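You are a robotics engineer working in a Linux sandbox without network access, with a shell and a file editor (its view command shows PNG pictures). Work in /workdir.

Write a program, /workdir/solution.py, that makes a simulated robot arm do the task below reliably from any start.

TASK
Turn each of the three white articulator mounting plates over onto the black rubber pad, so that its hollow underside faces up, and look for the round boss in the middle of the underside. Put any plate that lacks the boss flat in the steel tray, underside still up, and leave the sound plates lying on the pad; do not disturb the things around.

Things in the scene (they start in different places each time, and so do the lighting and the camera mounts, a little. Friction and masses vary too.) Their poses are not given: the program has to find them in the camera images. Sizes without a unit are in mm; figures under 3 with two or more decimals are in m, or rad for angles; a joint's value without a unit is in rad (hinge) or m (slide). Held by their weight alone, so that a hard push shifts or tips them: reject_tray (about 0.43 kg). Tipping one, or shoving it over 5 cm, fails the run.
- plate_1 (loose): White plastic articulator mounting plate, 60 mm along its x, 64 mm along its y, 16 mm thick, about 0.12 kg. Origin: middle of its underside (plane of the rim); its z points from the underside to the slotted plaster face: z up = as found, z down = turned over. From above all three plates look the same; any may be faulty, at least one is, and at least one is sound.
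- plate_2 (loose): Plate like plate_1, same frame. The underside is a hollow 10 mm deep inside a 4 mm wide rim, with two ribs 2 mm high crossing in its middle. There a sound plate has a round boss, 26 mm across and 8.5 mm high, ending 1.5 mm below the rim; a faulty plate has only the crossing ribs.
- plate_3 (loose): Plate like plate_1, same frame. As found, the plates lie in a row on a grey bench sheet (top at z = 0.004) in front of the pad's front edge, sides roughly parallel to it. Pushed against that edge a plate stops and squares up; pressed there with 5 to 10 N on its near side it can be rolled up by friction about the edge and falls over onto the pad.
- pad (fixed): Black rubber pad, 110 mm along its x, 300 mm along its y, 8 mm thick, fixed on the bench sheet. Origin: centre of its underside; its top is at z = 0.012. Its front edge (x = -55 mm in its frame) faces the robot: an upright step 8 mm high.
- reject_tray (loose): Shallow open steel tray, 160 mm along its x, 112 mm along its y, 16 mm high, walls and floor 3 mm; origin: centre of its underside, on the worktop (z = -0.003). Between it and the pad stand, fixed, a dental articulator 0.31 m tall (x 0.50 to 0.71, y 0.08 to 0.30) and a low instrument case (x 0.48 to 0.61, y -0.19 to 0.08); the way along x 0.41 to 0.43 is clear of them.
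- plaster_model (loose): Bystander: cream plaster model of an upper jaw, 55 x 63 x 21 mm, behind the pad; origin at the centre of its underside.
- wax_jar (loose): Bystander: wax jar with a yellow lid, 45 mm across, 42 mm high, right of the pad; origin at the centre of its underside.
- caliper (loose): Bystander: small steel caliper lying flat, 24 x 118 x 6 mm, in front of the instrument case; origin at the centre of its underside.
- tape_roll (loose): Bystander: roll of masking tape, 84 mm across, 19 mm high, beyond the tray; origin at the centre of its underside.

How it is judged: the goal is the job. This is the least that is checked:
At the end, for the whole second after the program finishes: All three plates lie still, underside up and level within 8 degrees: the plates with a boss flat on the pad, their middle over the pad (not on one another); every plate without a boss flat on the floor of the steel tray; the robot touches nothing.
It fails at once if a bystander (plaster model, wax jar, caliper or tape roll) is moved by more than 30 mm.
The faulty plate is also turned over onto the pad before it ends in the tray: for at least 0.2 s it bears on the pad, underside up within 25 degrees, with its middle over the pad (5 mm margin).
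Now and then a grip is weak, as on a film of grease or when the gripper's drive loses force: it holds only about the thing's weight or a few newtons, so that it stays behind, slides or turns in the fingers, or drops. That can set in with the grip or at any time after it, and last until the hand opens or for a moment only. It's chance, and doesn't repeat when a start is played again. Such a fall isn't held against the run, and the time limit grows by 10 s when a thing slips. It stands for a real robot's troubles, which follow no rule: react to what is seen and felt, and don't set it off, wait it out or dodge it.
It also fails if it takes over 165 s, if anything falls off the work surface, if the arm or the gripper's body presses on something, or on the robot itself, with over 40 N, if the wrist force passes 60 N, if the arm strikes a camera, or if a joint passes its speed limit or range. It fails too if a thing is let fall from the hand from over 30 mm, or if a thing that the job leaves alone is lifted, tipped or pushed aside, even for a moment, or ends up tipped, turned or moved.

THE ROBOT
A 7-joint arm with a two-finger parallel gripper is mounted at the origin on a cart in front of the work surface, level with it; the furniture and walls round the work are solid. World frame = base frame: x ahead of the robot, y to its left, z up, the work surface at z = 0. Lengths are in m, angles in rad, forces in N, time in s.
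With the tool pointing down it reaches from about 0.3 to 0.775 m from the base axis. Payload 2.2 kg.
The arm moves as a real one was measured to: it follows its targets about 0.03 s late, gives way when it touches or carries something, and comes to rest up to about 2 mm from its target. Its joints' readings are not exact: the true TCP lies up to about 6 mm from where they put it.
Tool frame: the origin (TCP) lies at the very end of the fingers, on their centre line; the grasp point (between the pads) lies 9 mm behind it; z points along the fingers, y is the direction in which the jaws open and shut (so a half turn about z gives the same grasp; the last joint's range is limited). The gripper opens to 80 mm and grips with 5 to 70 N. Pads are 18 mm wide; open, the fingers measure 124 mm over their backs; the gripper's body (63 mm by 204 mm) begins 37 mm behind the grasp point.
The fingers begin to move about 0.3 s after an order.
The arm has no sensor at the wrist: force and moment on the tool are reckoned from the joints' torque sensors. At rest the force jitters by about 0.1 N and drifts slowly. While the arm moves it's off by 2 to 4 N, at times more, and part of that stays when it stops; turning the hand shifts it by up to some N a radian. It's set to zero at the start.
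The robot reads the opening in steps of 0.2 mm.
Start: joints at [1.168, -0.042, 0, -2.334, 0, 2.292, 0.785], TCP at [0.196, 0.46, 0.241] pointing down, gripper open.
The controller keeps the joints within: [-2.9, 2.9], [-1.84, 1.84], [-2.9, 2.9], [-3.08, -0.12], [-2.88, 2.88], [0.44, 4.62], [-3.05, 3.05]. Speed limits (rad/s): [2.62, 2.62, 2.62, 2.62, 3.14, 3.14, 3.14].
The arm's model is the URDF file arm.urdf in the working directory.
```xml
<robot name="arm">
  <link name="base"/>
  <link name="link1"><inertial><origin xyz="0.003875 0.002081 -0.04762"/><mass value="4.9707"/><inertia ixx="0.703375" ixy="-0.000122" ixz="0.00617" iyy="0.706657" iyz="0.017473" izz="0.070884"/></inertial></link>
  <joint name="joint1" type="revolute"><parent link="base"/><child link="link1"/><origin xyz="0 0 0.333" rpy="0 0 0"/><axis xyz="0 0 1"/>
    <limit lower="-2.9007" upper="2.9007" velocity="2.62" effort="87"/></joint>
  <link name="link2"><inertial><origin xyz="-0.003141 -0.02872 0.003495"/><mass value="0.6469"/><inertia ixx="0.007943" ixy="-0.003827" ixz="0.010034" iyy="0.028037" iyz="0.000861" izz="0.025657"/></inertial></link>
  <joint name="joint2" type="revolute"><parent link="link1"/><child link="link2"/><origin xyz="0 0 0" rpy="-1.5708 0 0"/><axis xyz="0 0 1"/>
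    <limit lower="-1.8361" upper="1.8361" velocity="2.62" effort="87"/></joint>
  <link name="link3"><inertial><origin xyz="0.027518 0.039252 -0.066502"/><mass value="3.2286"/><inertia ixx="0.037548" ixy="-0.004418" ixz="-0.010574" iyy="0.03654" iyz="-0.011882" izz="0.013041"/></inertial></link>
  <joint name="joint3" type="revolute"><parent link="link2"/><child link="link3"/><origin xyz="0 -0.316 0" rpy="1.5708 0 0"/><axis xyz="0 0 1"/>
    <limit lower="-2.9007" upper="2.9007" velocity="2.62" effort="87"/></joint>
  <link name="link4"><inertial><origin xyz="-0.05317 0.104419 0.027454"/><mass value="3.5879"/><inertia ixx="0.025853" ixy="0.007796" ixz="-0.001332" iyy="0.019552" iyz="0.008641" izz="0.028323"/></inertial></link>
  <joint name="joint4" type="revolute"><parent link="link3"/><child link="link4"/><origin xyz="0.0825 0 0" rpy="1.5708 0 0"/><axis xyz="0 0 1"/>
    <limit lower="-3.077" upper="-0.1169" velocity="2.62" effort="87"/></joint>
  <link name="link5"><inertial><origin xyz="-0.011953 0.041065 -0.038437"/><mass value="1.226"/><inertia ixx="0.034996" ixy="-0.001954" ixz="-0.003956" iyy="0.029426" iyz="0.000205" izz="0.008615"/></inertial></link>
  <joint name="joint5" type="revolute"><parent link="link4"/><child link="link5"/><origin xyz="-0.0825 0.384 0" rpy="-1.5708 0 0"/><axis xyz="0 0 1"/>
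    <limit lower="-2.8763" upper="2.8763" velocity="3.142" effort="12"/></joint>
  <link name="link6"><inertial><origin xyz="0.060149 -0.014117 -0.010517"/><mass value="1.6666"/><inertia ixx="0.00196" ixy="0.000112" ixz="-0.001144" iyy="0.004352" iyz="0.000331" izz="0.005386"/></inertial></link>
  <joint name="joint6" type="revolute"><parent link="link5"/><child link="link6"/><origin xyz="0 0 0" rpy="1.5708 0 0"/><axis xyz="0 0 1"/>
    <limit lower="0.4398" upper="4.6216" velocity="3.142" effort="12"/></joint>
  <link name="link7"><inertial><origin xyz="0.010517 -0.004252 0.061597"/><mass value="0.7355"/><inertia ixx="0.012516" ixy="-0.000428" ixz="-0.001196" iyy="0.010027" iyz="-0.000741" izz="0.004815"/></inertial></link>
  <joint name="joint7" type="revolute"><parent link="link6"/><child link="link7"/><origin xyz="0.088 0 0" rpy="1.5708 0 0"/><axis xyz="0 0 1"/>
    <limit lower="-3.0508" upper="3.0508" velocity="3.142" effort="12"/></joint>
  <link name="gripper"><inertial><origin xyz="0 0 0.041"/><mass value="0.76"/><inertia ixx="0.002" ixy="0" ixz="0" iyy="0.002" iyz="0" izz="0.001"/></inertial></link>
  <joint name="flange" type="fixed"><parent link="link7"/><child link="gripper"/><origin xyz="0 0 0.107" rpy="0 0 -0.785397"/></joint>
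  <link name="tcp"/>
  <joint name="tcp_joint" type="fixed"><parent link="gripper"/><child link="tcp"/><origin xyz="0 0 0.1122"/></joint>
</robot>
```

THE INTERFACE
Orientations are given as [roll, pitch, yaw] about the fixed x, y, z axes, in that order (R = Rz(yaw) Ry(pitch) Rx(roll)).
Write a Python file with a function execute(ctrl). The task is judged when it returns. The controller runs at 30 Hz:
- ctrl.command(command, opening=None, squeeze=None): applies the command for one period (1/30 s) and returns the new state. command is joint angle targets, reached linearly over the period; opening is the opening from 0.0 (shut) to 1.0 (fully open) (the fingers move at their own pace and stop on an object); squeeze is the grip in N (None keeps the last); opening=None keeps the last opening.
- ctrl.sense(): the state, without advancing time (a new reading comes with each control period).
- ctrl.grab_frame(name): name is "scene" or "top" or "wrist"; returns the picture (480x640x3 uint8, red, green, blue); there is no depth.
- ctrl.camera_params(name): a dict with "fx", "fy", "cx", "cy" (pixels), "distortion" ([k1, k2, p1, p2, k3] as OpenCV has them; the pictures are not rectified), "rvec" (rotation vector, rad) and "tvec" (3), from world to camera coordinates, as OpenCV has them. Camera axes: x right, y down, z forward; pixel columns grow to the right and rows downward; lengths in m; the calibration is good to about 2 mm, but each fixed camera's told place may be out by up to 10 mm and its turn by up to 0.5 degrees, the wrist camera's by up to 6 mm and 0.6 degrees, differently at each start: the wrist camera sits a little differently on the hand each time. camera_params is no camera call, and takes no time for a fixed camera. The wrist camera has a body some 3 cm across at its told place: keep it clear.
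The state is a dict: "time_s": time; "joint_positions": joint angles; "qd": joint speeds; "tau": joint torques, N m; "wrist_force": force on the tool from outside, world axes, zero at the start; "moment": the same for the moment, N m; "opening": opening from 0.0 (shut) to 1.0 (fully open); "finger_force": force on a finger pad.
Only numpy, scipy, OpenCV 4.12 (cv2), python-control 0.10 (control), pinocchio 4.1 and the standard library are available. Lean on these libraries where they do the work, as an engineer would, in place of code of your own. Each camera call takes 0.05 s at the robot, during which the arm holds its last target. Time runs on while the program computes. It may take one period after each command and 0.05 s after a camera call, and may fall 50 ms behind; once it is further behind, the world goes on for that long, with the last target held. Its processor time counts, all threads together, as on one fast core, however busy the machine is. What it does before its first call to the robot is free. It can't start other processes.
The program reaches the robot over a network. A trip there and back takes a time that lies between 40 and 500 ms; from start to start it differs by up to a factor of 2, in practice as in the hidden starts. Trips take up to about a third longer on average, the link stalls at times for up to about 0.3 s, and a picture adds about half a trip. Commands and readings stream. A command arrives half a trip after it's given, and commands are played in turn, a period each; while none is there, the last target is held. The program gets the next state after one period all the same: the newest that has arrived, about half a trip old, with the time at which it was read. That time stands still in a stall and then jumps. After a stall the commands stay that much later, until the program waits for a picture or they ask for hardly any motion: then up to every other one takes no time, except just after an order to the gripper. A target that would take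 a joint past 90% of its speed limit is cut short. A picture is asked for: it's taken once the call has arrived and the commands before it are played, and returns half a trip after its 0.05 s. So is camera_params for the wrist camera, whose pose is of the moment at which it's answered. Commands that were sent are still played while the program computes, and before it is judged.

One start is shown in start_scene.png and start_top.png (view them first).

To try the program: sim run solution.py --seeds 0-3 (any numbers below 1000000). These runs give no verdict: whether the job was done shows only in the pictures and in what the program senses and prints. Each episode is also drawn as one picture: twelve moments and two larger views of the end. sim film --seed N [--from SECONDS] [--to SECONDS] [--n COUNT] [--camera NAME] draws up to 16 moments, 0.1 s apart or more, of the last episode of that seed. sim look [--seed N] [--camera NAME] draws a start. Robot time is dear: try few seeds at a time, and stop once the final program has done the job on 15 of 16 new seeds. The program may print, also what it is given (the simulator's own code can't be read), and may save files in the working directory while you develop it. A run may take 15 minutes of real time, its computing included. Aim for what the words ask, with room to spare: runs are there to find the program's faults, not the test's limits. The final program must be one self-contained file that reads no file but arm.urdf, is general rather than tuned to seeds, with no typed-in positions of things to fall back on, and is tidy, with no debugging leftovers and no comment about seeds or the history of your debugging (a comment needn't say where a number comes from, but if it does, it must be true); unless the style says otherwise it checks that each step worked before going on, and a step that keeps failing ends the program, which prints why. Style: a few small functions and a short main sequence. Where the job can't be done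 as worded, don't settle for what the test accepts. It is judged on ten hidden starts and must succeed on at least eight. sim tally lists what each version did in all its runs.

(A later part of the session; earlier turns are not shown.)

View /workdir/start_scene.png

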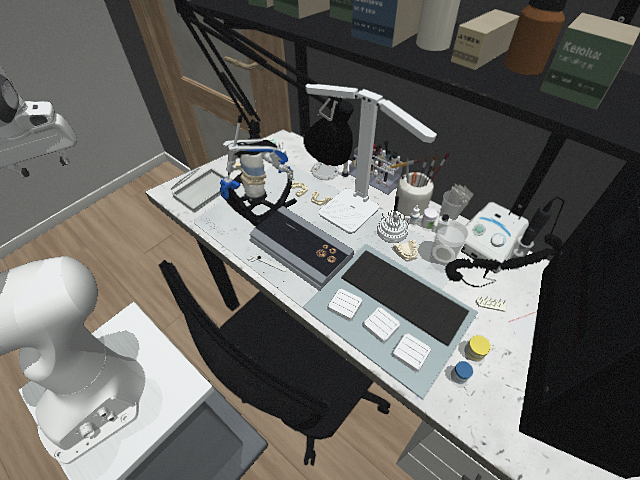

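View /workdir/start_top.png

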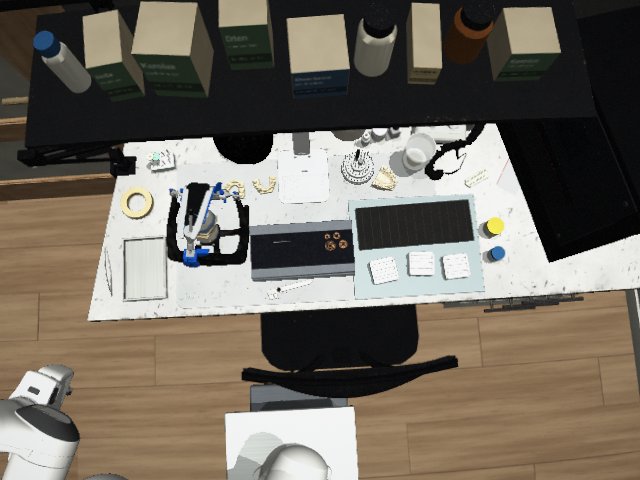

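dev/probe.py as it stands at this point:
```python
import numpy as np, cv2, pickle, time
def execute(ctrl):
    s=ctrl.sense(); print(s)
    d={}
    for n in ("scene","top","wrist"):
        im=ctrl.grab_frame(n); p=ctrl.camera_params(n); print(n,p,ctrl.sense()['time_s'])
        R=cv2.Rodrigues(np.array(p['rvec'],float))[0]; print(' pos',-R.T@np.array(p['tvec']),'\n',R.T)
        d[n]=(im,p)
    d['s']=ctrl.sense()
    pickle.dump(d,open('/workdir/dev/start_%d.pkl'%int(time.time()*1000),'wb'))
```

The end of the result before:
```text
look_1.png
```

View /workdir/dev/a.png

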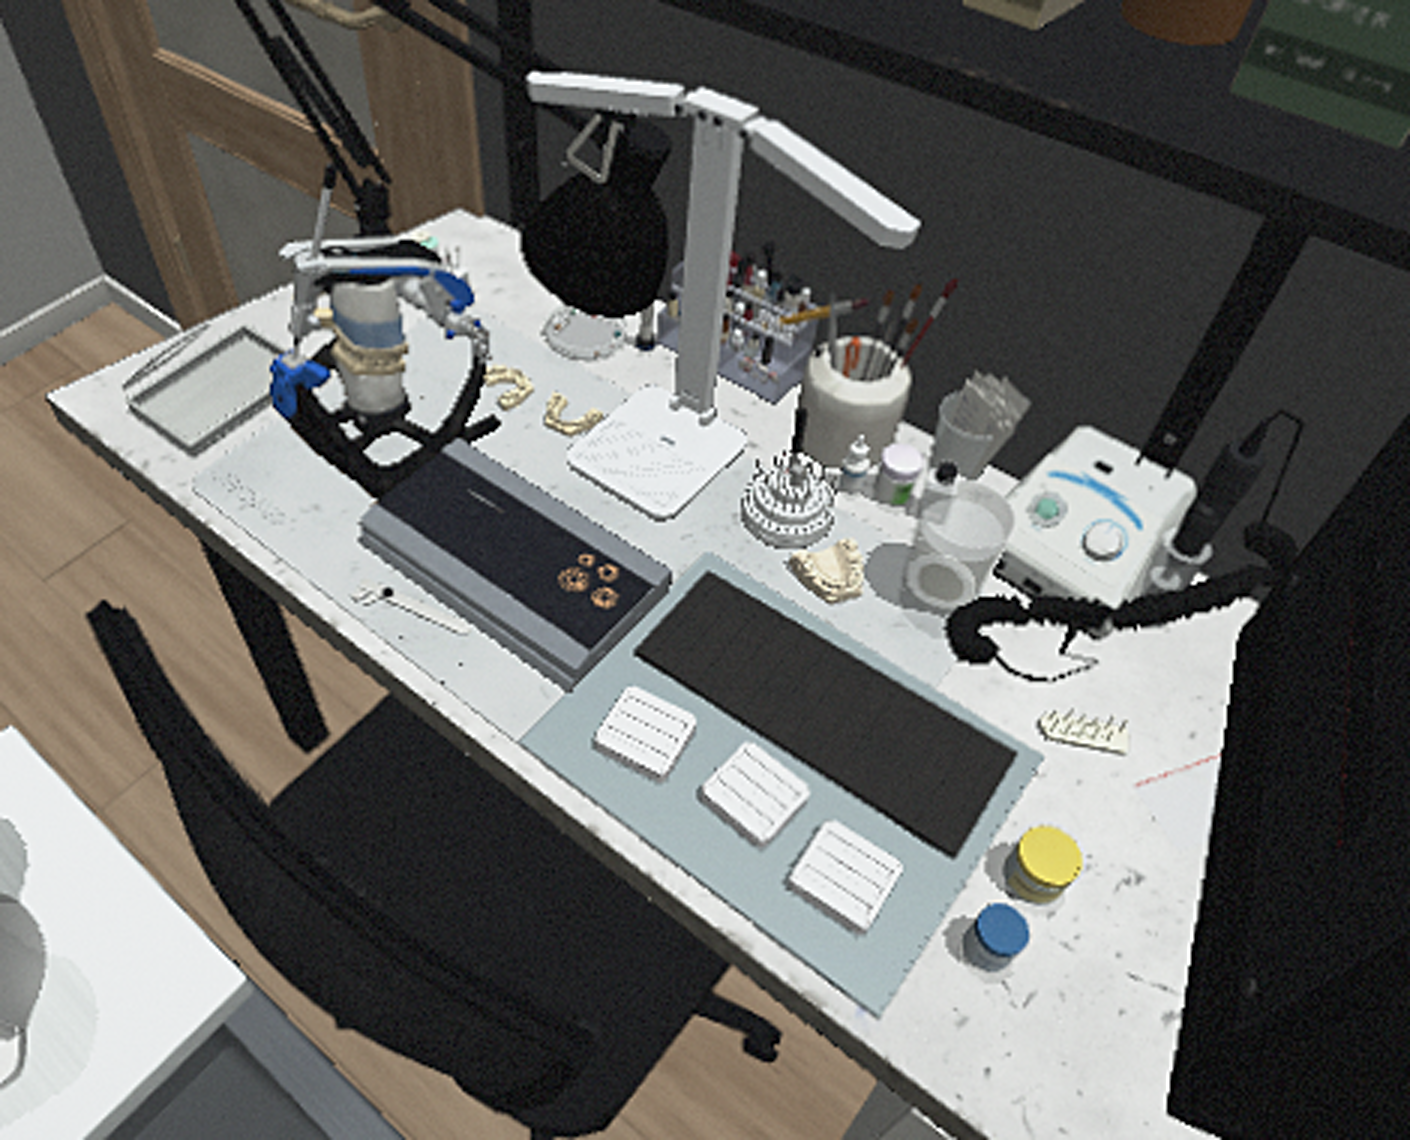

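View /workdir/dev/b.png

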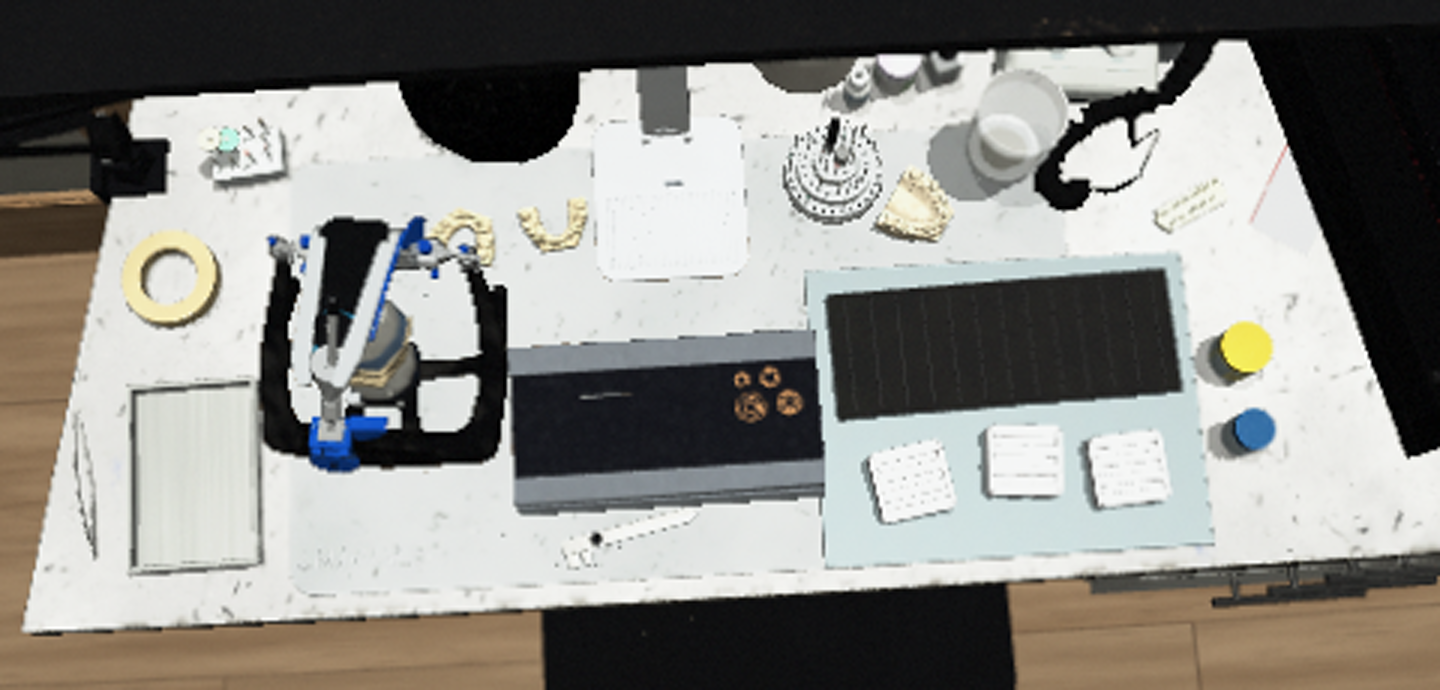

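```bash
cd /workdir; sed -i 's/; print(s)//; s/; print(n,p,ctrl.sense()\[.time_s.\])//; /Rodrigues/d' dev/probe.py; sim run dev/probe.py --seeds 1-5; cat > dev/ortho.py <<'E'
import numpy as np, cv2, pickle, glob
def ortho(im,p,x0,x1,y0,y1,z,res):
    X,Y=np.meshgrid(np.arange(x1,x0,-res),np.arange(y1,y0,-res),indexing='ij')
    P=np.stack([X,Y,np.full_like(X,z)],-1)@cv2.Rodrigues(np.array(p['rvec']))[0].T+p['tvec']
    u=P[...,:2]/P[...,2:]; u*=1+p['distortion'][0]*(u**2).sum(-1,keepdims=True)
    return cv2.remap(im,(u[...,0]*p['fx']+p['cx']).astype('f'),(u[...,1]*p['fy']+p['cy']).astype('f'),cv2.INTER_CUBIC)
if __name__=='__main__':
  o=[]
  for f in sorted(glob.glob('dev/start_*.pkl')):
    d=pickle.load(open(f,'rb')); a=ortho(*d['top'],.35,.85,-.7,.6,0.01,.0014)[...,::-1].copy()
    for x in np.arange(.4,.85,.1): cv2.line(a,(0,int((.85-x)/.0014)),(2000,int((.85-x)/.0014)),(0,0,255),1)
    for y in np.arange(-.6,.6,.1): cv2.line(a,(int((.6-y)/.0014),0),(int((.6-y)/.0014),1000),(0,0,255),1); cv2.putText(a,'%.1f'%y,(int((.6-y)/.0014),350),0,.4,(0,255,0))
    o.append(a)
  cv2.imwrite('dev/a.png',np.hstack([np.vstack(o[:3]),np.vstack(o[3:6])]))
E
python3 dev/ortho.py
```

View /workdir/dev/a.png

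```text
seed 1: ran (3.44 s)
  peaks (forces smoothed over 0.04 s; joint_speed as a share of its limit): {'wrist_N': 0.04, 'joint_speed': 0.0}
seed 2: ran (3.39 s)
  peaks (forces smoothed over 0.04 s; joint_speed as a share of its limit): {'wrist_N': 0.04, 'joint_speed': 0.0}
seed 3: ran (3.49 s)
  peaks (forces smoothed over 0.04 s; joint_speed as a share of its limit): {'wrist_N': 0.04, 'joint_speed': 0.0}
seed 4: ran (4.28 s)
  peaks (forces smoothed over 0.04 s; joint_speed as a share of its limit): {'wrist_N': 0.04, 'joint_speed': 0.0}
seed 5: ran (4.31 s)
  peaks (forces smoothed over 0.04 s; joint_speed as a share of its limit): {'wrist_N': 0.04, 'joint_speed': 0.0}
5 run
```

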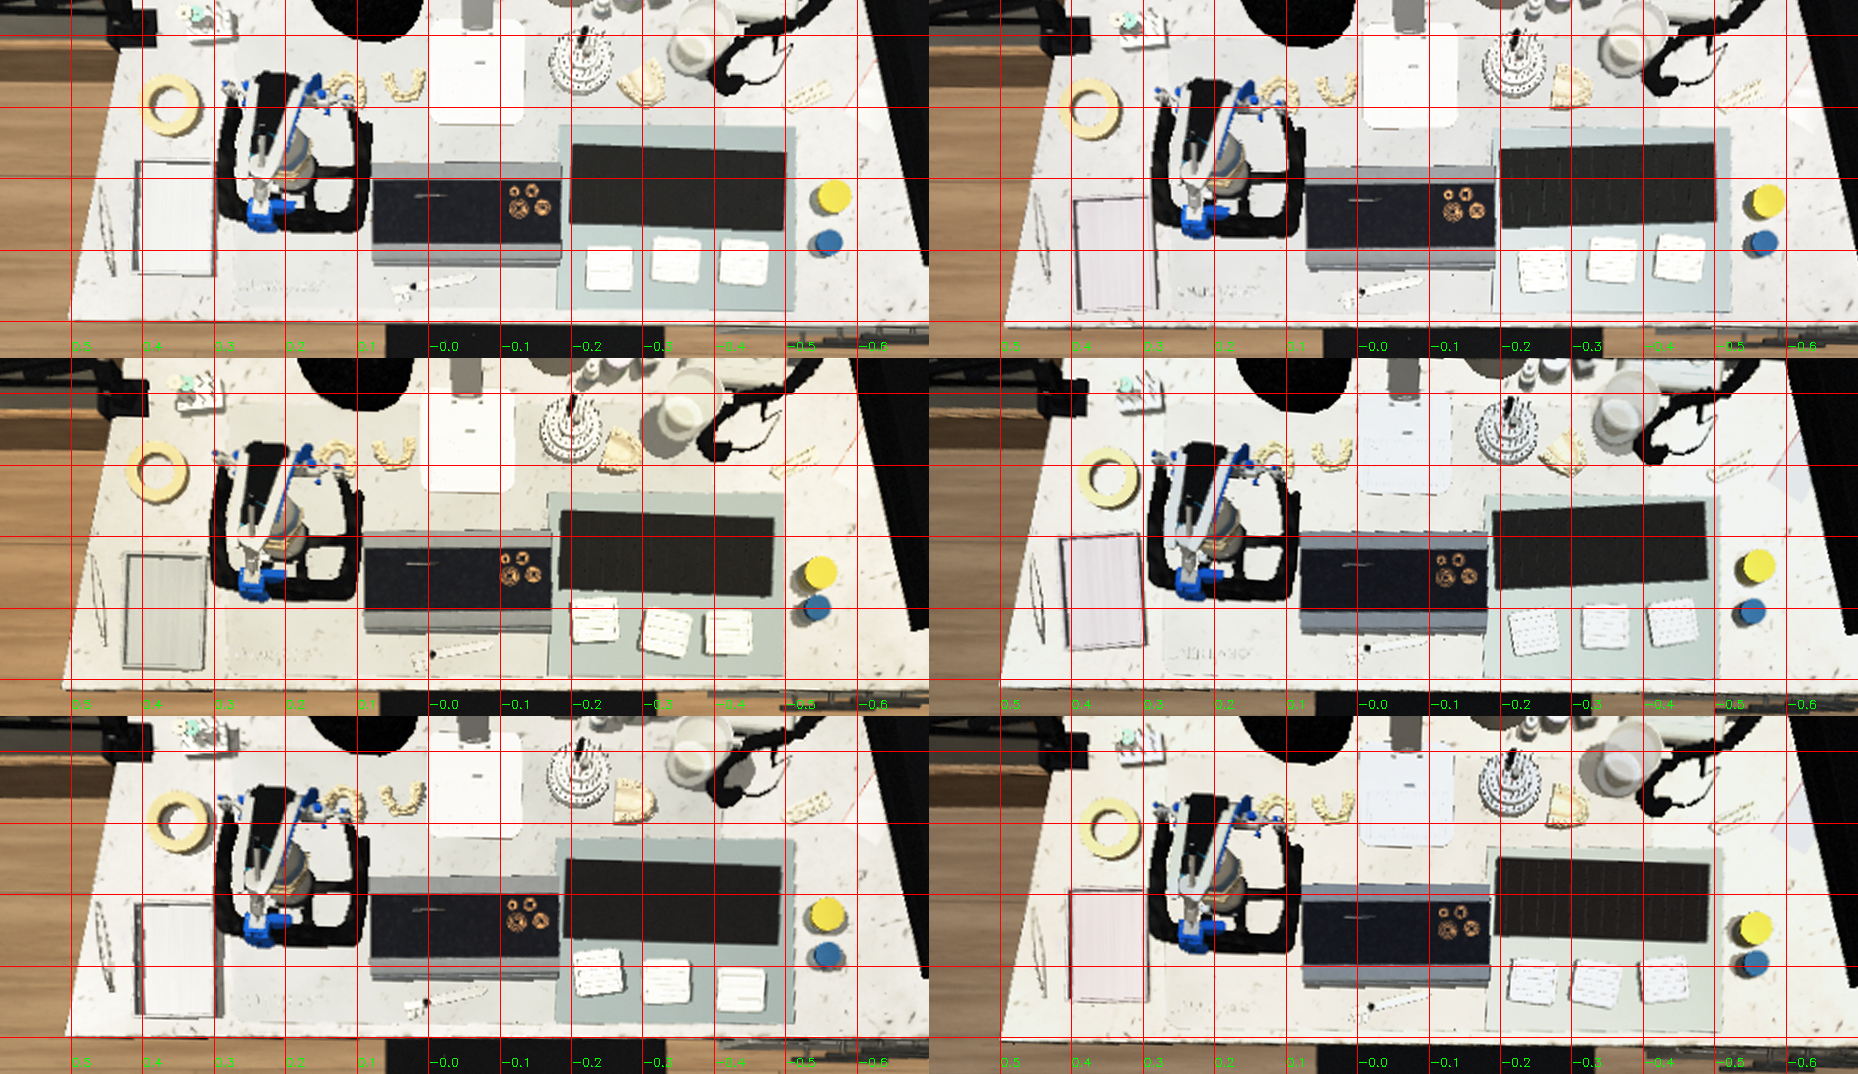

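```bash
cd /workdir; cat > dev/base.py <<'E'
import numpy as np, cv2, pickle, time, pinocchio as pin
DT=1/30
MODEL=pin.buildModelFromUrdf('arm.urdf'); DATA=MODEL.createData(); TCP=MODEL.getFrameId('tcp')
def fk(q):
    pin.framesForwardKinematics(MODEL,DATA,np.asarray(q)); return DATA.oMf[TCP].copy()
def ik(p,q):
    R=pin.rpy.rpyToMatrix(np.pi,0,p[3]); q=q.copy()
    for _ in range(20):
        T=fk(q); e=np.r_[p[:3]-T.translation,pin.log3(R@T.rotation.T),-q[2]]
        if abs(e).max()<1e-6: break
        J=pin.computeFrameJacobian(MODEL,DATA,q,TCP,pin.LOCAL_WORLD_ALIGNED)
        q+=np.linalg.solve(np.vstack([J,np.eye(7)[2]]),e)
    return q
class A:
    def __init__(s,c):
        s.c=c; s.s=c.sense(); s.q=s.s['joint_positions']; T=fk(s.q)
        s.p=np.r_[T.translation,np.arctan2(T.rotation[1,0],T.rotation[0,0])]; s.log=[]; s.pics=[]; s.tag=''
    def step(s,p,**k):
        s.p=np.array(p,float); s.q=ik(s.p,s.q); s.s=s.c.command(s.q,**k); s.log.append((s.tag,s.p,fk(s.s['joint_positions']).translation,s.s))
    def move(s,p,T,**k):
        a=s.p.copy(); n=int(T/DT)
        for i in range(1,n+1):
            u=i/n; s.step(a+(np.array(p)-a)*(u*u*(3-2*u)),**k)
    def wait(s,T,**k): s.move(s.p,T,**k)
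    def pic(s):
        im=s.c.grab_frame('wrist'); p=s.c.camera_params('wrist'); s.s=s.c.sense(); s.pics.append((im,p,s.s)); return im,p
    def save(s,n): pickle.dump((s.log,s.pics),open('/workdir/dev/%s.pkl'%n,'wb'))
E
cat dev/base.py > dev/e1.py; cat >> dev/e1.py <<'E'
def execute(c):
    a=A(c); a.pic()
    a.move([.47,.40,.2,np.pi/2],1.5); a.wait(.3); a.pic()
    a.move([.38,.38,.22,1.0],1); a.move([.36,0,.22,0.3],1.5); a.move([.5,-.34,.18,0],1.8); a.wait(.3); a.pic()
    a.move([.52,-.37,.2,np.pi/2],1.5); a.wait(.3); a.pic()
    a.move([.47,-.34,.08,0],1.5,opening=.35); a.wait(.3); a.pic()
    a.move([.428,-.34,.016,0],1.2); a.wait(.8); a.tag='touch'
    f0=a.s['wrist_force'][2]
    while a.s['wrist_force'][2]-f0<10 and a.p[2]>-.012: a.step(a.p-[0,0,.005*DT,0])
    a.wait(1); a.move([.428,-.34,.016,0],2); a.wait(1)
    a.save('e1')
E
sim run dev/e1.py --seeds 0-0; python3 -c "import matplotlib" ; cat > dev/v1.py <<'E'
import sys; sys.path.insert(0,'dev')
from base import *
np.set_printoptions(precision=2,suppress=True,linewidth=200)
log,pics=pickle.load(open('dev/e1.pkl','rb'))
for im,p,s in pics:
    C=pin.SE3(cv2.Rodrigues(p['rvec'])[0],p['tvec']).inverse(); H=fk(s['joint_positions']).inverse()*C
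    print(H.translation*1e3,np.degrees(pin.rpy.matrixToRpy(H.rotation)))
ims=[p[0][...,::-1] for p in pics]
cv2.imwrite('dev/a.png',np.vstack([np.hstack(ims[1:3]),np.hstack(ims[3:5])]))
i0=[l[0] for l in log].index('touch')
for l in log[i0-30::4]: print('%.2f'%l[3]['time_s'],l[1][:3]*1e3,l[2]*1e3,l[3]['wrist_force'])
E
python3 dev/v1.py
```

View /workdir/dev/a.png

```text
seed 0: ran (26.8 s)
  peaks (forces smoothed over 0.04 s; joint_speed as a share of its limit): {'wrist_N': 16.03, 'joint_speed': 0.51}
seed 0 drawn, picture: /workdir/pics/film_7_0.png
1 run
[ 72.23   2.59 -92.83] [-19.43  -0.    89.97]
[ 72.23   2.59 -92.83] [-19.43  -0.    89.97]
[ 72.23   2.58 -92.83] [-19.43  -0.    89.97]
[ 72.23   2.58 -92.83] [-19.43  -0.    89.97]
[ 72.23   2.58 -92.83] [-19.43  -0.    89.97]
16.58 [ 430.21 -340.     19.36] [ 450.35 -339.27   50.44] [ 4.36 -3.44  0.34]
16.70 [ 428.1  -340.     16.15] [ 444.97 -339.36   42.09] [ 2.07 -2.66 -0.73]
16.82 [ 428. -340.   16.] [ 441.15 -339.3    36.26] [ 5.54 -3.63  0.65]
16.98 [ 428. -340.   16.] [ 433.23 -339.25   24.48] [ 4.32 -4.31  0.32]
17.11 [ 428. -340.   16.] [ 429.34 -339.61   17.92] [ 4.12 -3.16  1.69]
17.24 [ 428. -340.   16.] [ 427.94 -339.44   15.91] [ 3.63 -3.64  0.44]
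17.38 [ 428. -340.   16.] [ 427.94 -339.44   15.89] [ 3.98 -3.95  0.49]
17.51 [ 428. -340.   16.] [ 427.94 -339.44   15.9 ] [ 3.82 -4.46  0.23]
17.62 [ 428.  -340.    15.5] [ 427.94 -339.44   15.9 ] [ 3.58 -4.4  -0.16]
17.77 [ 428.   -340.     14.83] [ 427.94 -339.44   15.9 ] [ 3.56 -4.18 -0.16]
17.91 [ 428.   -340.     14.17] [ 427.94 -339.44   15.89] [ 3.53 -4.13 -0.21]
18.04 [ 428.  -340.    13.5] [ 427.94 -339.44   15.89] [ 3.74 -4.11 -0.04]
18.15 [ 428.   -340.     12.83] [ 427.92 -339.43   15.87] [ 3.86 -4.11 -0.01]
18.31 [ 428.   -340.     12.17] [ 427.75 -339.29   15.08] [ 3.66 -5.01 -0.35]
18.44 [ 428.  -340.    11.5] [ 427.63 -339.2    14.25] [ 3.58 -5.52  0.55]
18.57 [ 428.   -340.     10.83] [ 427.55 -339.14   13.73] [ 4.01 -5.16  1.12]
18.72 [ 428.   -340.     10.17] [ 427.42 -339.04   12.98] [ 3.02 -4.94  0.57]
18.82 [ 428.  -340.     9.5] [ 427.34 -338.98   12.45] [ 3.26 -4.49  0.21]
18.97 [ 428.   -340.      8.83] [ 427.25 -338.91   11.72] [ 4.39 -5.35  0.36]
19.10 [ 428.   -340.      8.17] [ 427.27 -338.93   11.06] [ 4.63 -5.11  0.53]
19.23 [ 428.  -340.     7.5] [ 427.27 -338.93   10.38] [ 4.25 -4.04  0.46]
19.38 [ 428.   -340.      6.83] [ 427.27 -338.93    9.64] [ 3.38 -4.38 -0.43]
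19.51 [ 428.   -340.      6.17] [ 427.27 -338.93    9.01] [ 4.02 -4.07 -0.04]
19.64 [ 428.  -340.     5.5] [ 427.27 -338.93    8.35] [ 4.48 -3.01  0.91]
19.76 [ 428.   -340.      4.83] [ 427.27 -338.93    7.76] [ 4.3  -3.23  1.19]
19.89 [ 428.   -340.      4.17] [ 427.27 -338.94    7.1 ] [ 4.02 -3.2   1.04]
20.04 [ 428.  -340.     3.5] [ 427.27 -338.94    6.35] [ 3.87 -2.65  1.67]
20.17 [ 428.   -340.      2.83] [ 427.27 -338.94    5.73] [ 4.05 -2.53  1.6 ]
20.31 [ 428.   -340.      2.17] [ 427.27 -338.94    5.02] [ 3.82 -3.12  1.11]
20.45 [ 428.  -340.     1.5] [ 427.3  -338.96    4.85] [ 2.79 -2.6   3.38]
20.57 [ 428.   -340.      0.83] [ 427.28 -338.95    4.82] [ 2.78 -2.43  4.54]
20.71 [ 428.   -340.      0.17] [ 427.26 -338.94    4.78] [ 2.62 -2.12  5.84]
20.82 [ 428.  -340.    -0.5] [ 427.25 -338.93    4.75] [ 2.13 -1.87  7.42]
20.97 [ 428.   -340.     -1.17] [ 427.24 -338.92    4.72] [ 1.51 -1.37  9.06]
21.11 [ 428.  -340.    -1.5] [ 427.24 -338.92    4.69] [ 0.94 -0.97 10.87]
21.25 [ 428.  -340.    -1.5] [ 427.22 -338.9     4.66] [ 0.42 -0.46 12.69]
21.38 [ 428.  -340.    -1.5] [ 427.21 -338.9     4.63] [-0.08 -0.   14.39]
21.51 [ 428.  -340.    -1.5] [ 427.21 -338.89    4.61] [-0.56  0.55 15.82]
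21.63 [ 428.  -340.    -1.5] [ 427.2  -338.89    4.61] [-0.5   0.47 15.71]
21.77 [ 428.  -340.    -1.5] [ 427.2  -338.89    4.61] [-0.45  0.51 15.72]
21.90 [ 428.  -340.    -1.5] [ 427.21 -338.89    4.61] [-0.5   0.59 15.78]
22.05 [ 428.  -340.    -1.5] [ 427.2  -338.89    4.61] [-0.52  0.58 15.81]
22.16 [ 428.   -340.     -1.28] [ 427.2  -338.89    4.61] [-0.51  0.58 15.77]
22.31 [ 428.   -340.     -0.65] [ 427.2  -338.89    4.61] [-0.49  0.56 15.73]
22.45 [ 428.   -340.      0.32] [ 427.2  -338.89    4.6 ] [-0.43  0.59 15.73]
22.57 [ 428.   -340.      1.57] [ 427.2  -338.89    4.61] [-0.44  0.58 15.79]
22.71 [ 428.   -340.      3.04] [ 427.2  -338.89    4.6 ] [-0.42  0.64 15.73]
22.84 [ 428.   -340.      4.66] [ 427.21 -338.9     4.62] [-0.51  0.67 15.57]
22.98 [ 428.   -340.      6.38] [ 427.23 -338.91    4.66] [ 0.26  0.04 12.86]
23.11 [ 428.   -340.      8.12] [ 427.26 -338.94    4.72] [ 1.01 -0.92  9.66]
23.23 [ 428.   -340.      9.84] [ 427.29 -338.96    4.79] [ 1.54 -1.3   6.51]
23.37 [ 428.   -340.     11.46] [ 427.35 -339.      4.9 ] [ 3.22 -2.67  1.93]
23.50 [ 428.   -340.     12.93] [ 427.96 -339.49    5.67] [ 3.32 -2.72  0.11]
23.63 [ 428.   -340.     14.18] [ 428.7  -340.07    7.66] [ 3.25 -4.74 -1.41]
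23.77 [ 428.   -340.     15.15] [ 428.81 -340.16    9.39] [ 2.91 -4.76 -1.79]
23.91 [ 428.   -340.     15.78] [ 428.76 -340.11   11.02] [ 3.12 -4.07 -2.74]
24.05 [ 428. -340.   16.] [ 428.76 -340.11   12.53] [ 3.96 -4.01 -4.1 ]
24.18 [ 428. -340.   16.] [ 428.76 -340.1    13.62] [ 4.23 -4.31 -3.28]
24.31 [ 428. -340.   16.] [ 428.74 -340.08   14.47] [ 4.56 -4.86 -2.92]
24.45 [ 428. -340.   16.] [ 428.73 -340.08   14.99] [ 4.29 -5.28 -2.34]
24.57 [ 428. -340.   16.] [ 428.7  -340.05   15.06] [ 4.24 -4.71 -2.34]
24.70 [ 428. -340.   16.] [ 428.67 -340.03   15.03] [ 3.98 -4.64 -2.24]
24.84 [ 428. -340.   16.] [ 428.68 -340.03   15.04] [ 4.01 -4.59 -2.11]
24.96 [ 428. -340.   16.] [ 428.68 -340.03   15.04] [ 3.87 -4.61 -2.18]
```

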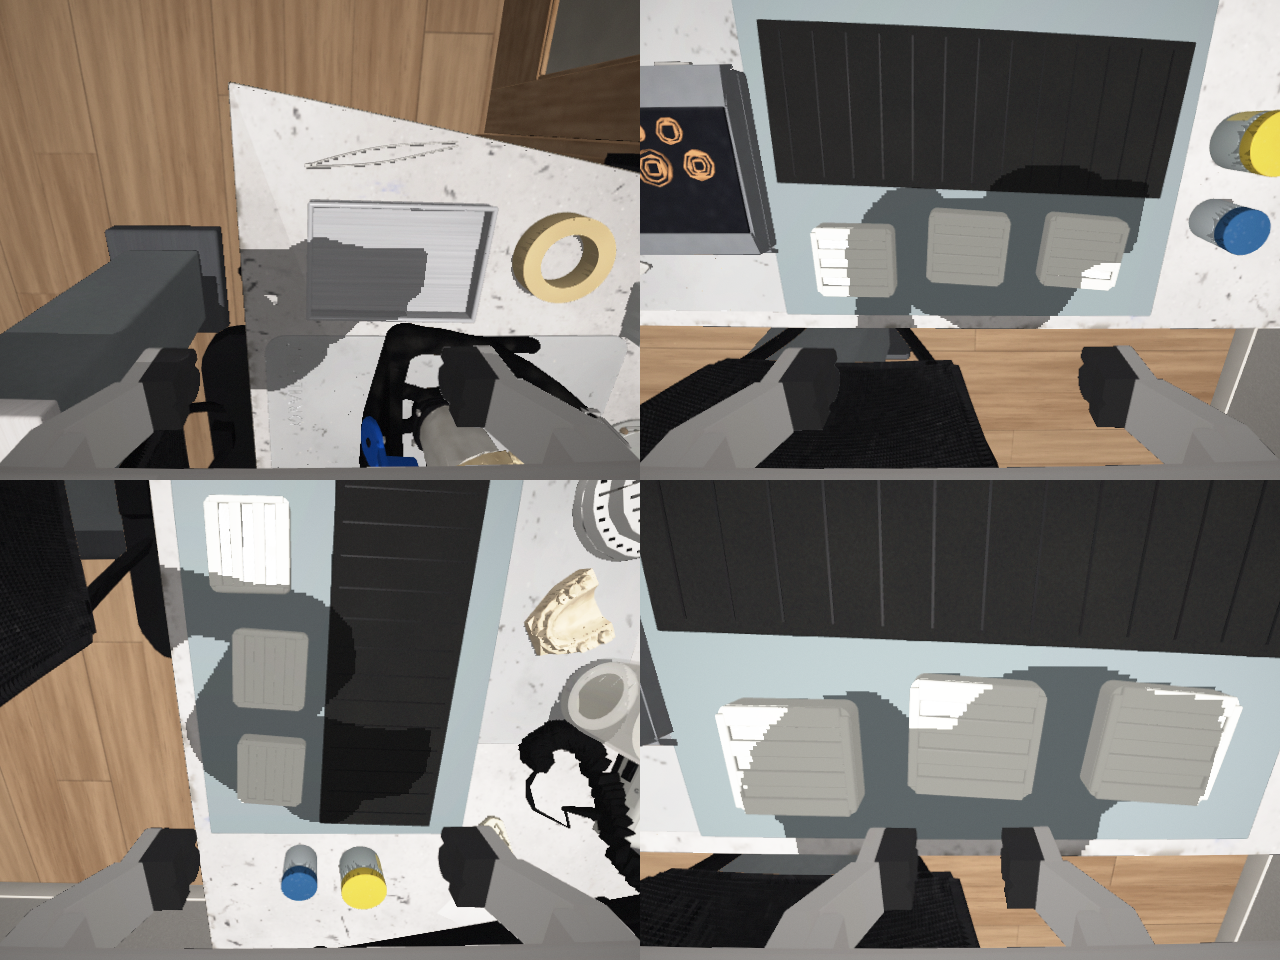

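```bash
cd /workdir; cat > dev/core.py <<'E'
from collections import namedtuple

import cv2
import numpy as np
import pinocchio as pin
from scipy.ndimage import convolve1d

DT = 1 / 30
QUARTER = np.pi / 2
UP = np.array([0, 0, 1.0, 0])
SHEET_Z, PAD_Z, WORKTOP_Z = 0.004, 0.012, -0.003
LENGTH, WIDTH, THICK = 0.060, 0.064, 0.016

Box = namedtuple("Box", "size height tone wall depth", defaults=(0, 0))
PAD = Box((0.110, 0.300), 0.008, -1)
PLATE = Box((LENGTH, WIDTH), THICK, 1)
HOLLOW_PLATE = Box((LENGTH, WIDTH), THICK, 0, 0.004, 0.010)
TRAY = Box((0.160, 0.112), 0.016, 0, 0.003, 0.013)
View = namedtuple("View", "image lens pose")


class Failure(Exception):
    pass


def shifted(pose, x=0.0, y=0.0, z=0.0, yaw=0.0):
    c, s = np.cos(pose[3]), np.sin(pose[3])
    return pose + np.array([c * x - s * y, s * x + c * y, z, yaw])


def told_pose(lens):
    return pin.SE3(pin.exp3(np.array(lens["rvec"], float)), np.array(lens["tvec"], float)).inverse()


def make_view(picture, lens, pose):
    return View(cv2.GaussianBlur(np.log(picture[..., 0].astype(np.float32) + 20), (0, 0), 0.7), lens, pose)


def sample(view, x, y, z):
    """Log brightness at world points."""
    r, (x0, y0, z0), lens = view.pose.rotation.tolist(), view.pose.translation.tolist(), view.lens
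    u, v, w = (a * (x - x0) + b * (y - y0) + c * (z - z0) for a, b, c in zip(*r))
    scale = (1 + float(lens["distortion"][0]) * (u * u + v * v) / (w * w)) / w
    col, row = u * scale * lens["fx"] + lens["cx"], v * scale * lens["fy"] + lens["cy"]
    maps = [m.reshape(len(m), -1).astype(np.float32) for m in (col, row)]
    return cv2.remap(view.image, *maps, cv2.INTER_LINEAR, borderMode=cv2.BORDER_REPLICATE).reshape(col.shape)


def outline_score(view, box, poses, gap):
    x, y, z, yaw = poses.astype(np.float32).T[..., None]
    edges = [(0, box.height, 0)]
    if box.wall:
        edges += [(box.wall, box.height, box.height), (box.wall, box.height - box.depth, box.height), (0, box.height, box.height)]
    sides = []
    for k in range(4):
        c, s = np.cos(yaw + k * QUARTER), np.sin(yaw + k * QUARTER)
        out, along = box.size[k % 2] / 2, box.size[1 - k % 2] * np.linspace(-0.38, 0.38, 9, dtype=np.float32)
        facing = (view.pose.translation[0] - x) * c + (view.pose.translation[1] - y) * s > out
        side = 0
        for inset, z_away, z_facing in edges:
            height = z + np.where(facing, z_facing, z_away).astype(np.float32)
            inner, outer = (sample(view, x + c * d - s * along, y + s * d + c * along, height)
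                            for d in (out - inset - gap, out - inset + gap))
            step = ((inner - outer) / (abs(inner - outer) + 0.15)).mean(1)
            side += (box.tone * step if box.tone else abs(step)) / len(edges)
        sides.append(side)
    return (np.mean(sides, 0) + np.min(sides, 0)) / 2


def locate(view, box, guess, span, step):
    pixel = float(np.linalg.norm(view.pose.translation - guess[:3]) / view.lens["fx"])
    pose, span = np.array(guess, float), np.array(span, float)
    while step > 0.0002:
        steps = step * np.array([1, 1, 2, 2.5 / max(box.size)])
        axes = [np.arange(-n, n + 1) * d for n, d in zip(np.ceil(span / steps), steps)]
        poses = pose + np.stack(np.meshgrid(*axes), -1).reshape(-1, 4)
        scores = np.concatenate([outline_score(view, box, part, max(step, pixel))
                                 for part in np.array_split(poses, len(poses) // 2000 + 1)])
        pose, span, step = poses[scores.argmax()], 1.4 * steps * (span > 0), step / 2
    return pose, scores.max()


class Arm:
    def __init__(self, ctrl):
        self.model = pin.buildModelFromUrdf("arm.urdf")
        self.data, self.tcp = self.model.createData(), self.model.getFrameId("tcp")
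        self.ctrl, self.lens = ctrl, ctrl.camera_params("wrist")
        self.joints = np.array(ctrl.sense()["joint_positions"])
        hand = self.hand()
        self.mount = hand.inverse() * told_pose(self.lens)
        self.target = np.r_[hand.translation, pin.rpy.matrixToRpy(hand.rotation)[2]]

    def hand(self, joints=None):
        joints = np.array(self.ctrl.sense()["joint_positions"]) if joints is None else joints
        pin.framesForwardKinematics(self.model, self.data, joints)
        return self.data.oMf[self.tcp].copy()

    def step(self, pose, **grip):
        rotation = pin.rpy.rpyToMatrix(np.pi, 0, pose[3])
        for _ in range(3):
            hand = self.hand(self.joints)
            error = np.r_[pose[:3] - hand.translation, pin.log3(rotation @ hand.rotation.T), -self.joints[2]]
            jacobian = pin.computeFrameJacobian(self.model, self.data, self.joints, self.tcp, pin.LOCAL_WORLD_ALIGNED)
            self.joints = self.joints + np.linalg.solve(np.vstack([jacobian, np.eye(7)[2]]), error)
        self.target = np.array(pose)
        return self.ctrl.command(self.joints, **grip)

    def move(self, *waypoints, speed=0.3, **grip):
        points = np.array([self.target, *waypoints])
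        legs = np.diff(points, axis=0)
        times = np.r_[0, np.cumsum(np.maximum(np.linalg.norm(legs[:, :3], axis=1) / speed, abs(legs[:, 3]) / 1.5))]
        clock = np.arange(-7 * DT, times[-1] + 8 * DT, DT)
        path = np.column_stack([np.interp(clock, times, column) for column in points.T])
        for pose in convolve1d(path, np.hanning(17) / 8, axis=0, mode="nearest"):
            self.step(pose, **grip)

    def wait(self, seconds, **grip):
        return [self.step(self.target, **grip) for _ in range(round(seconds / DT))]

    def look(self):
        self.wait(0.2)
        picture = self.ctrl.grab_frame("wrist")
        return make_view(picture, self.lens, self.hand() * self.mount)
E
cat > dev/viz.py <<'E'
import numpy as np, cv2
def proj(view,P):
    Q=(np.array(P)-view.pose.translation)@view.pose.rotation; u=Q[:,:2]/Q[:,2:]; l=view.lens
    u*=1+l['distortion'][0]*(u**2).sum(1,keepdims=True); return u*[l['fx'],l['fy']]+[l['cx'],l['cy']]
def draw(im,view,box,pose,col=(0,0,255),k=1):
    c,s=np.cos(pose[3]),np.sin(pose[3]); a,b=np.array(box.size)/2
    P=[[pose[0]+c*x-s*y,pose[1]+s*x+c*y,pose[2]+box.height] for x,y in((a,b),(a,-b),(-a,-b),(-a,b))]
    cv2.polylines(im,[np.round(((proj(view,P)+.5)*k-.5)*16).astype(np.int32)],True,col,1,cv2.LINE_AA,4)
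def grid(ims,n):
    ims=list(ims)+[np.zeros_like(ims[0])]*(-len(ims)%n)
    return np.vstack([np.hstack(ims[i:i+n]) for i in range(0,len(ims),n)])
E
cat > dev/t1.py <<'E'
import sys; sys.path.insert(0,'dev')
from core import *; from viz import *; import pickle,glob,time
np.set_printoptions(precision=4,suppress=True,linewidth=200)
o=[]
for f in sorted(glob.glob('dev/start_*.pkl')):
    im,l=pickle.load(open(f,'rb'))['top']; v=make_view(im,l,told_pose(l)); im=cv2.resize(im[...,::-1],None,fx=2,fy=2)
    t=time.process_time(); pad,s=locate(v,PAD,np.array([.58,-.4,SHEET_Z,0]),[.12,.12,0,.25],.008); t1=time.process_time()
    tray,s2=locate(v,TRAY,np.array([.54,.39,WORKTOP_Z,0]),[.09,.06,0,.2],.004); print(pad,s,tray,s2,t1-t,time.process_time()-t1)
    draw(im,v,PAD,pad,k=2);draw(im,v,TRAY,tray,k=2); o.append(im[350:650,140:1100])
log,pics=pickle.load(open('dev/e1.pkl','rb')); w=[]
for i in (1,2,4):
    im,l,s=pics[i]; v=make_view(im,l,told_pose(l)); im=im[...,::-1].copy(); t=time.process_time()
    if i==1: p,s=locate(v,TRAY,np.array([.54,.36,WORKTOP_Z,0]),[.025,.025,.006,.06],.002); draw(im,v,TRAY,p); print(p,s)
    else:
        if i==2: pad,s=locate(v,PAD,np.array([.59,-.34,SHEET_Z,0]),[.025,.025,.008,.06],.004); draw(im,v,PAD,pad); print(pad,s)
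        for y in(-.095,0,.095):
            p,s=locate(v,PLATE,shifted(pad,-.11,y),[.035,.035,0,.35],.003); draw(im,v,PLATE,p); print(p,s)
    print(time.process_time()-t); w.append(im)
cv2.imwrite('dev/a.png',np.vstack([grid(o,2),grid(w,3)]))
E
python3 dev/t1.py
```

View /workdir/dev/a.png

```text
[ 0.588  -0.348   0.004  -0.0417] 0.8508092 [ 0.5443  0.358  -0.003  -0.0352] 0.5608268 0.018631137000000075 0.07612254899999993
[ 0.5772 -0.3315  0.004  -0.0375] 0.84931195 [ 0.4903  0.371  -0.003  -0.0273] 0.60163003 0.017061718000000115 0.07500652899999993
[ 0.59   -0.3405  0.004  -0.0292] 0.85481966 [ 0.5032  0.3572 -0.003   0.    ] 0.5680551 0.017173126999999955 0.07627814899999996
[ 0.5912 -0.3498  0.004   0.0271] 0.8588052 [ 0.4993  0.341  -0.003   0.0508] 0.39971948 0.017284925999999867 0.07449584900000006
[ 0.5882 -0.3385  0.004   0.0438] 0.84771216 [ 0.5232  0.3587 -0.003   0.0664] 0.5841091 0.016608018000000113 0.0764198490000001
[ 0.594  -0.3412  0.004  -0.0313] 0.8571962 [ 0.5292  0.351  -0.003   0.    ] 0.4785278 0.01901437699999997 0.07527645800000005
[ 0.5408  0.355   0.0005 -0.0273] 0.3385412
0.12768353899999996
[ 0.5787 -0.3528  0.006  -0.0417] 0.82790494
[ 0.4728 -0.4427  0.006  -0.0856] 0.5983879
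[ 0.4763 -0.3482  0.006  -0.071 ] 0.6950082
[ 0.4631 -0.2555  0.006   0.0462] 0.40806255
0.048540939000000005
[ 0.4896 -0.4442  0.006  -0.027 ] 0.2018446
[ 0.4756 -0.3485  0.006  -0.0124] 0.3906588
[ 0.4634 -0.2555  0.006   0.0609] 0.29541427
0.029246950999999966
```

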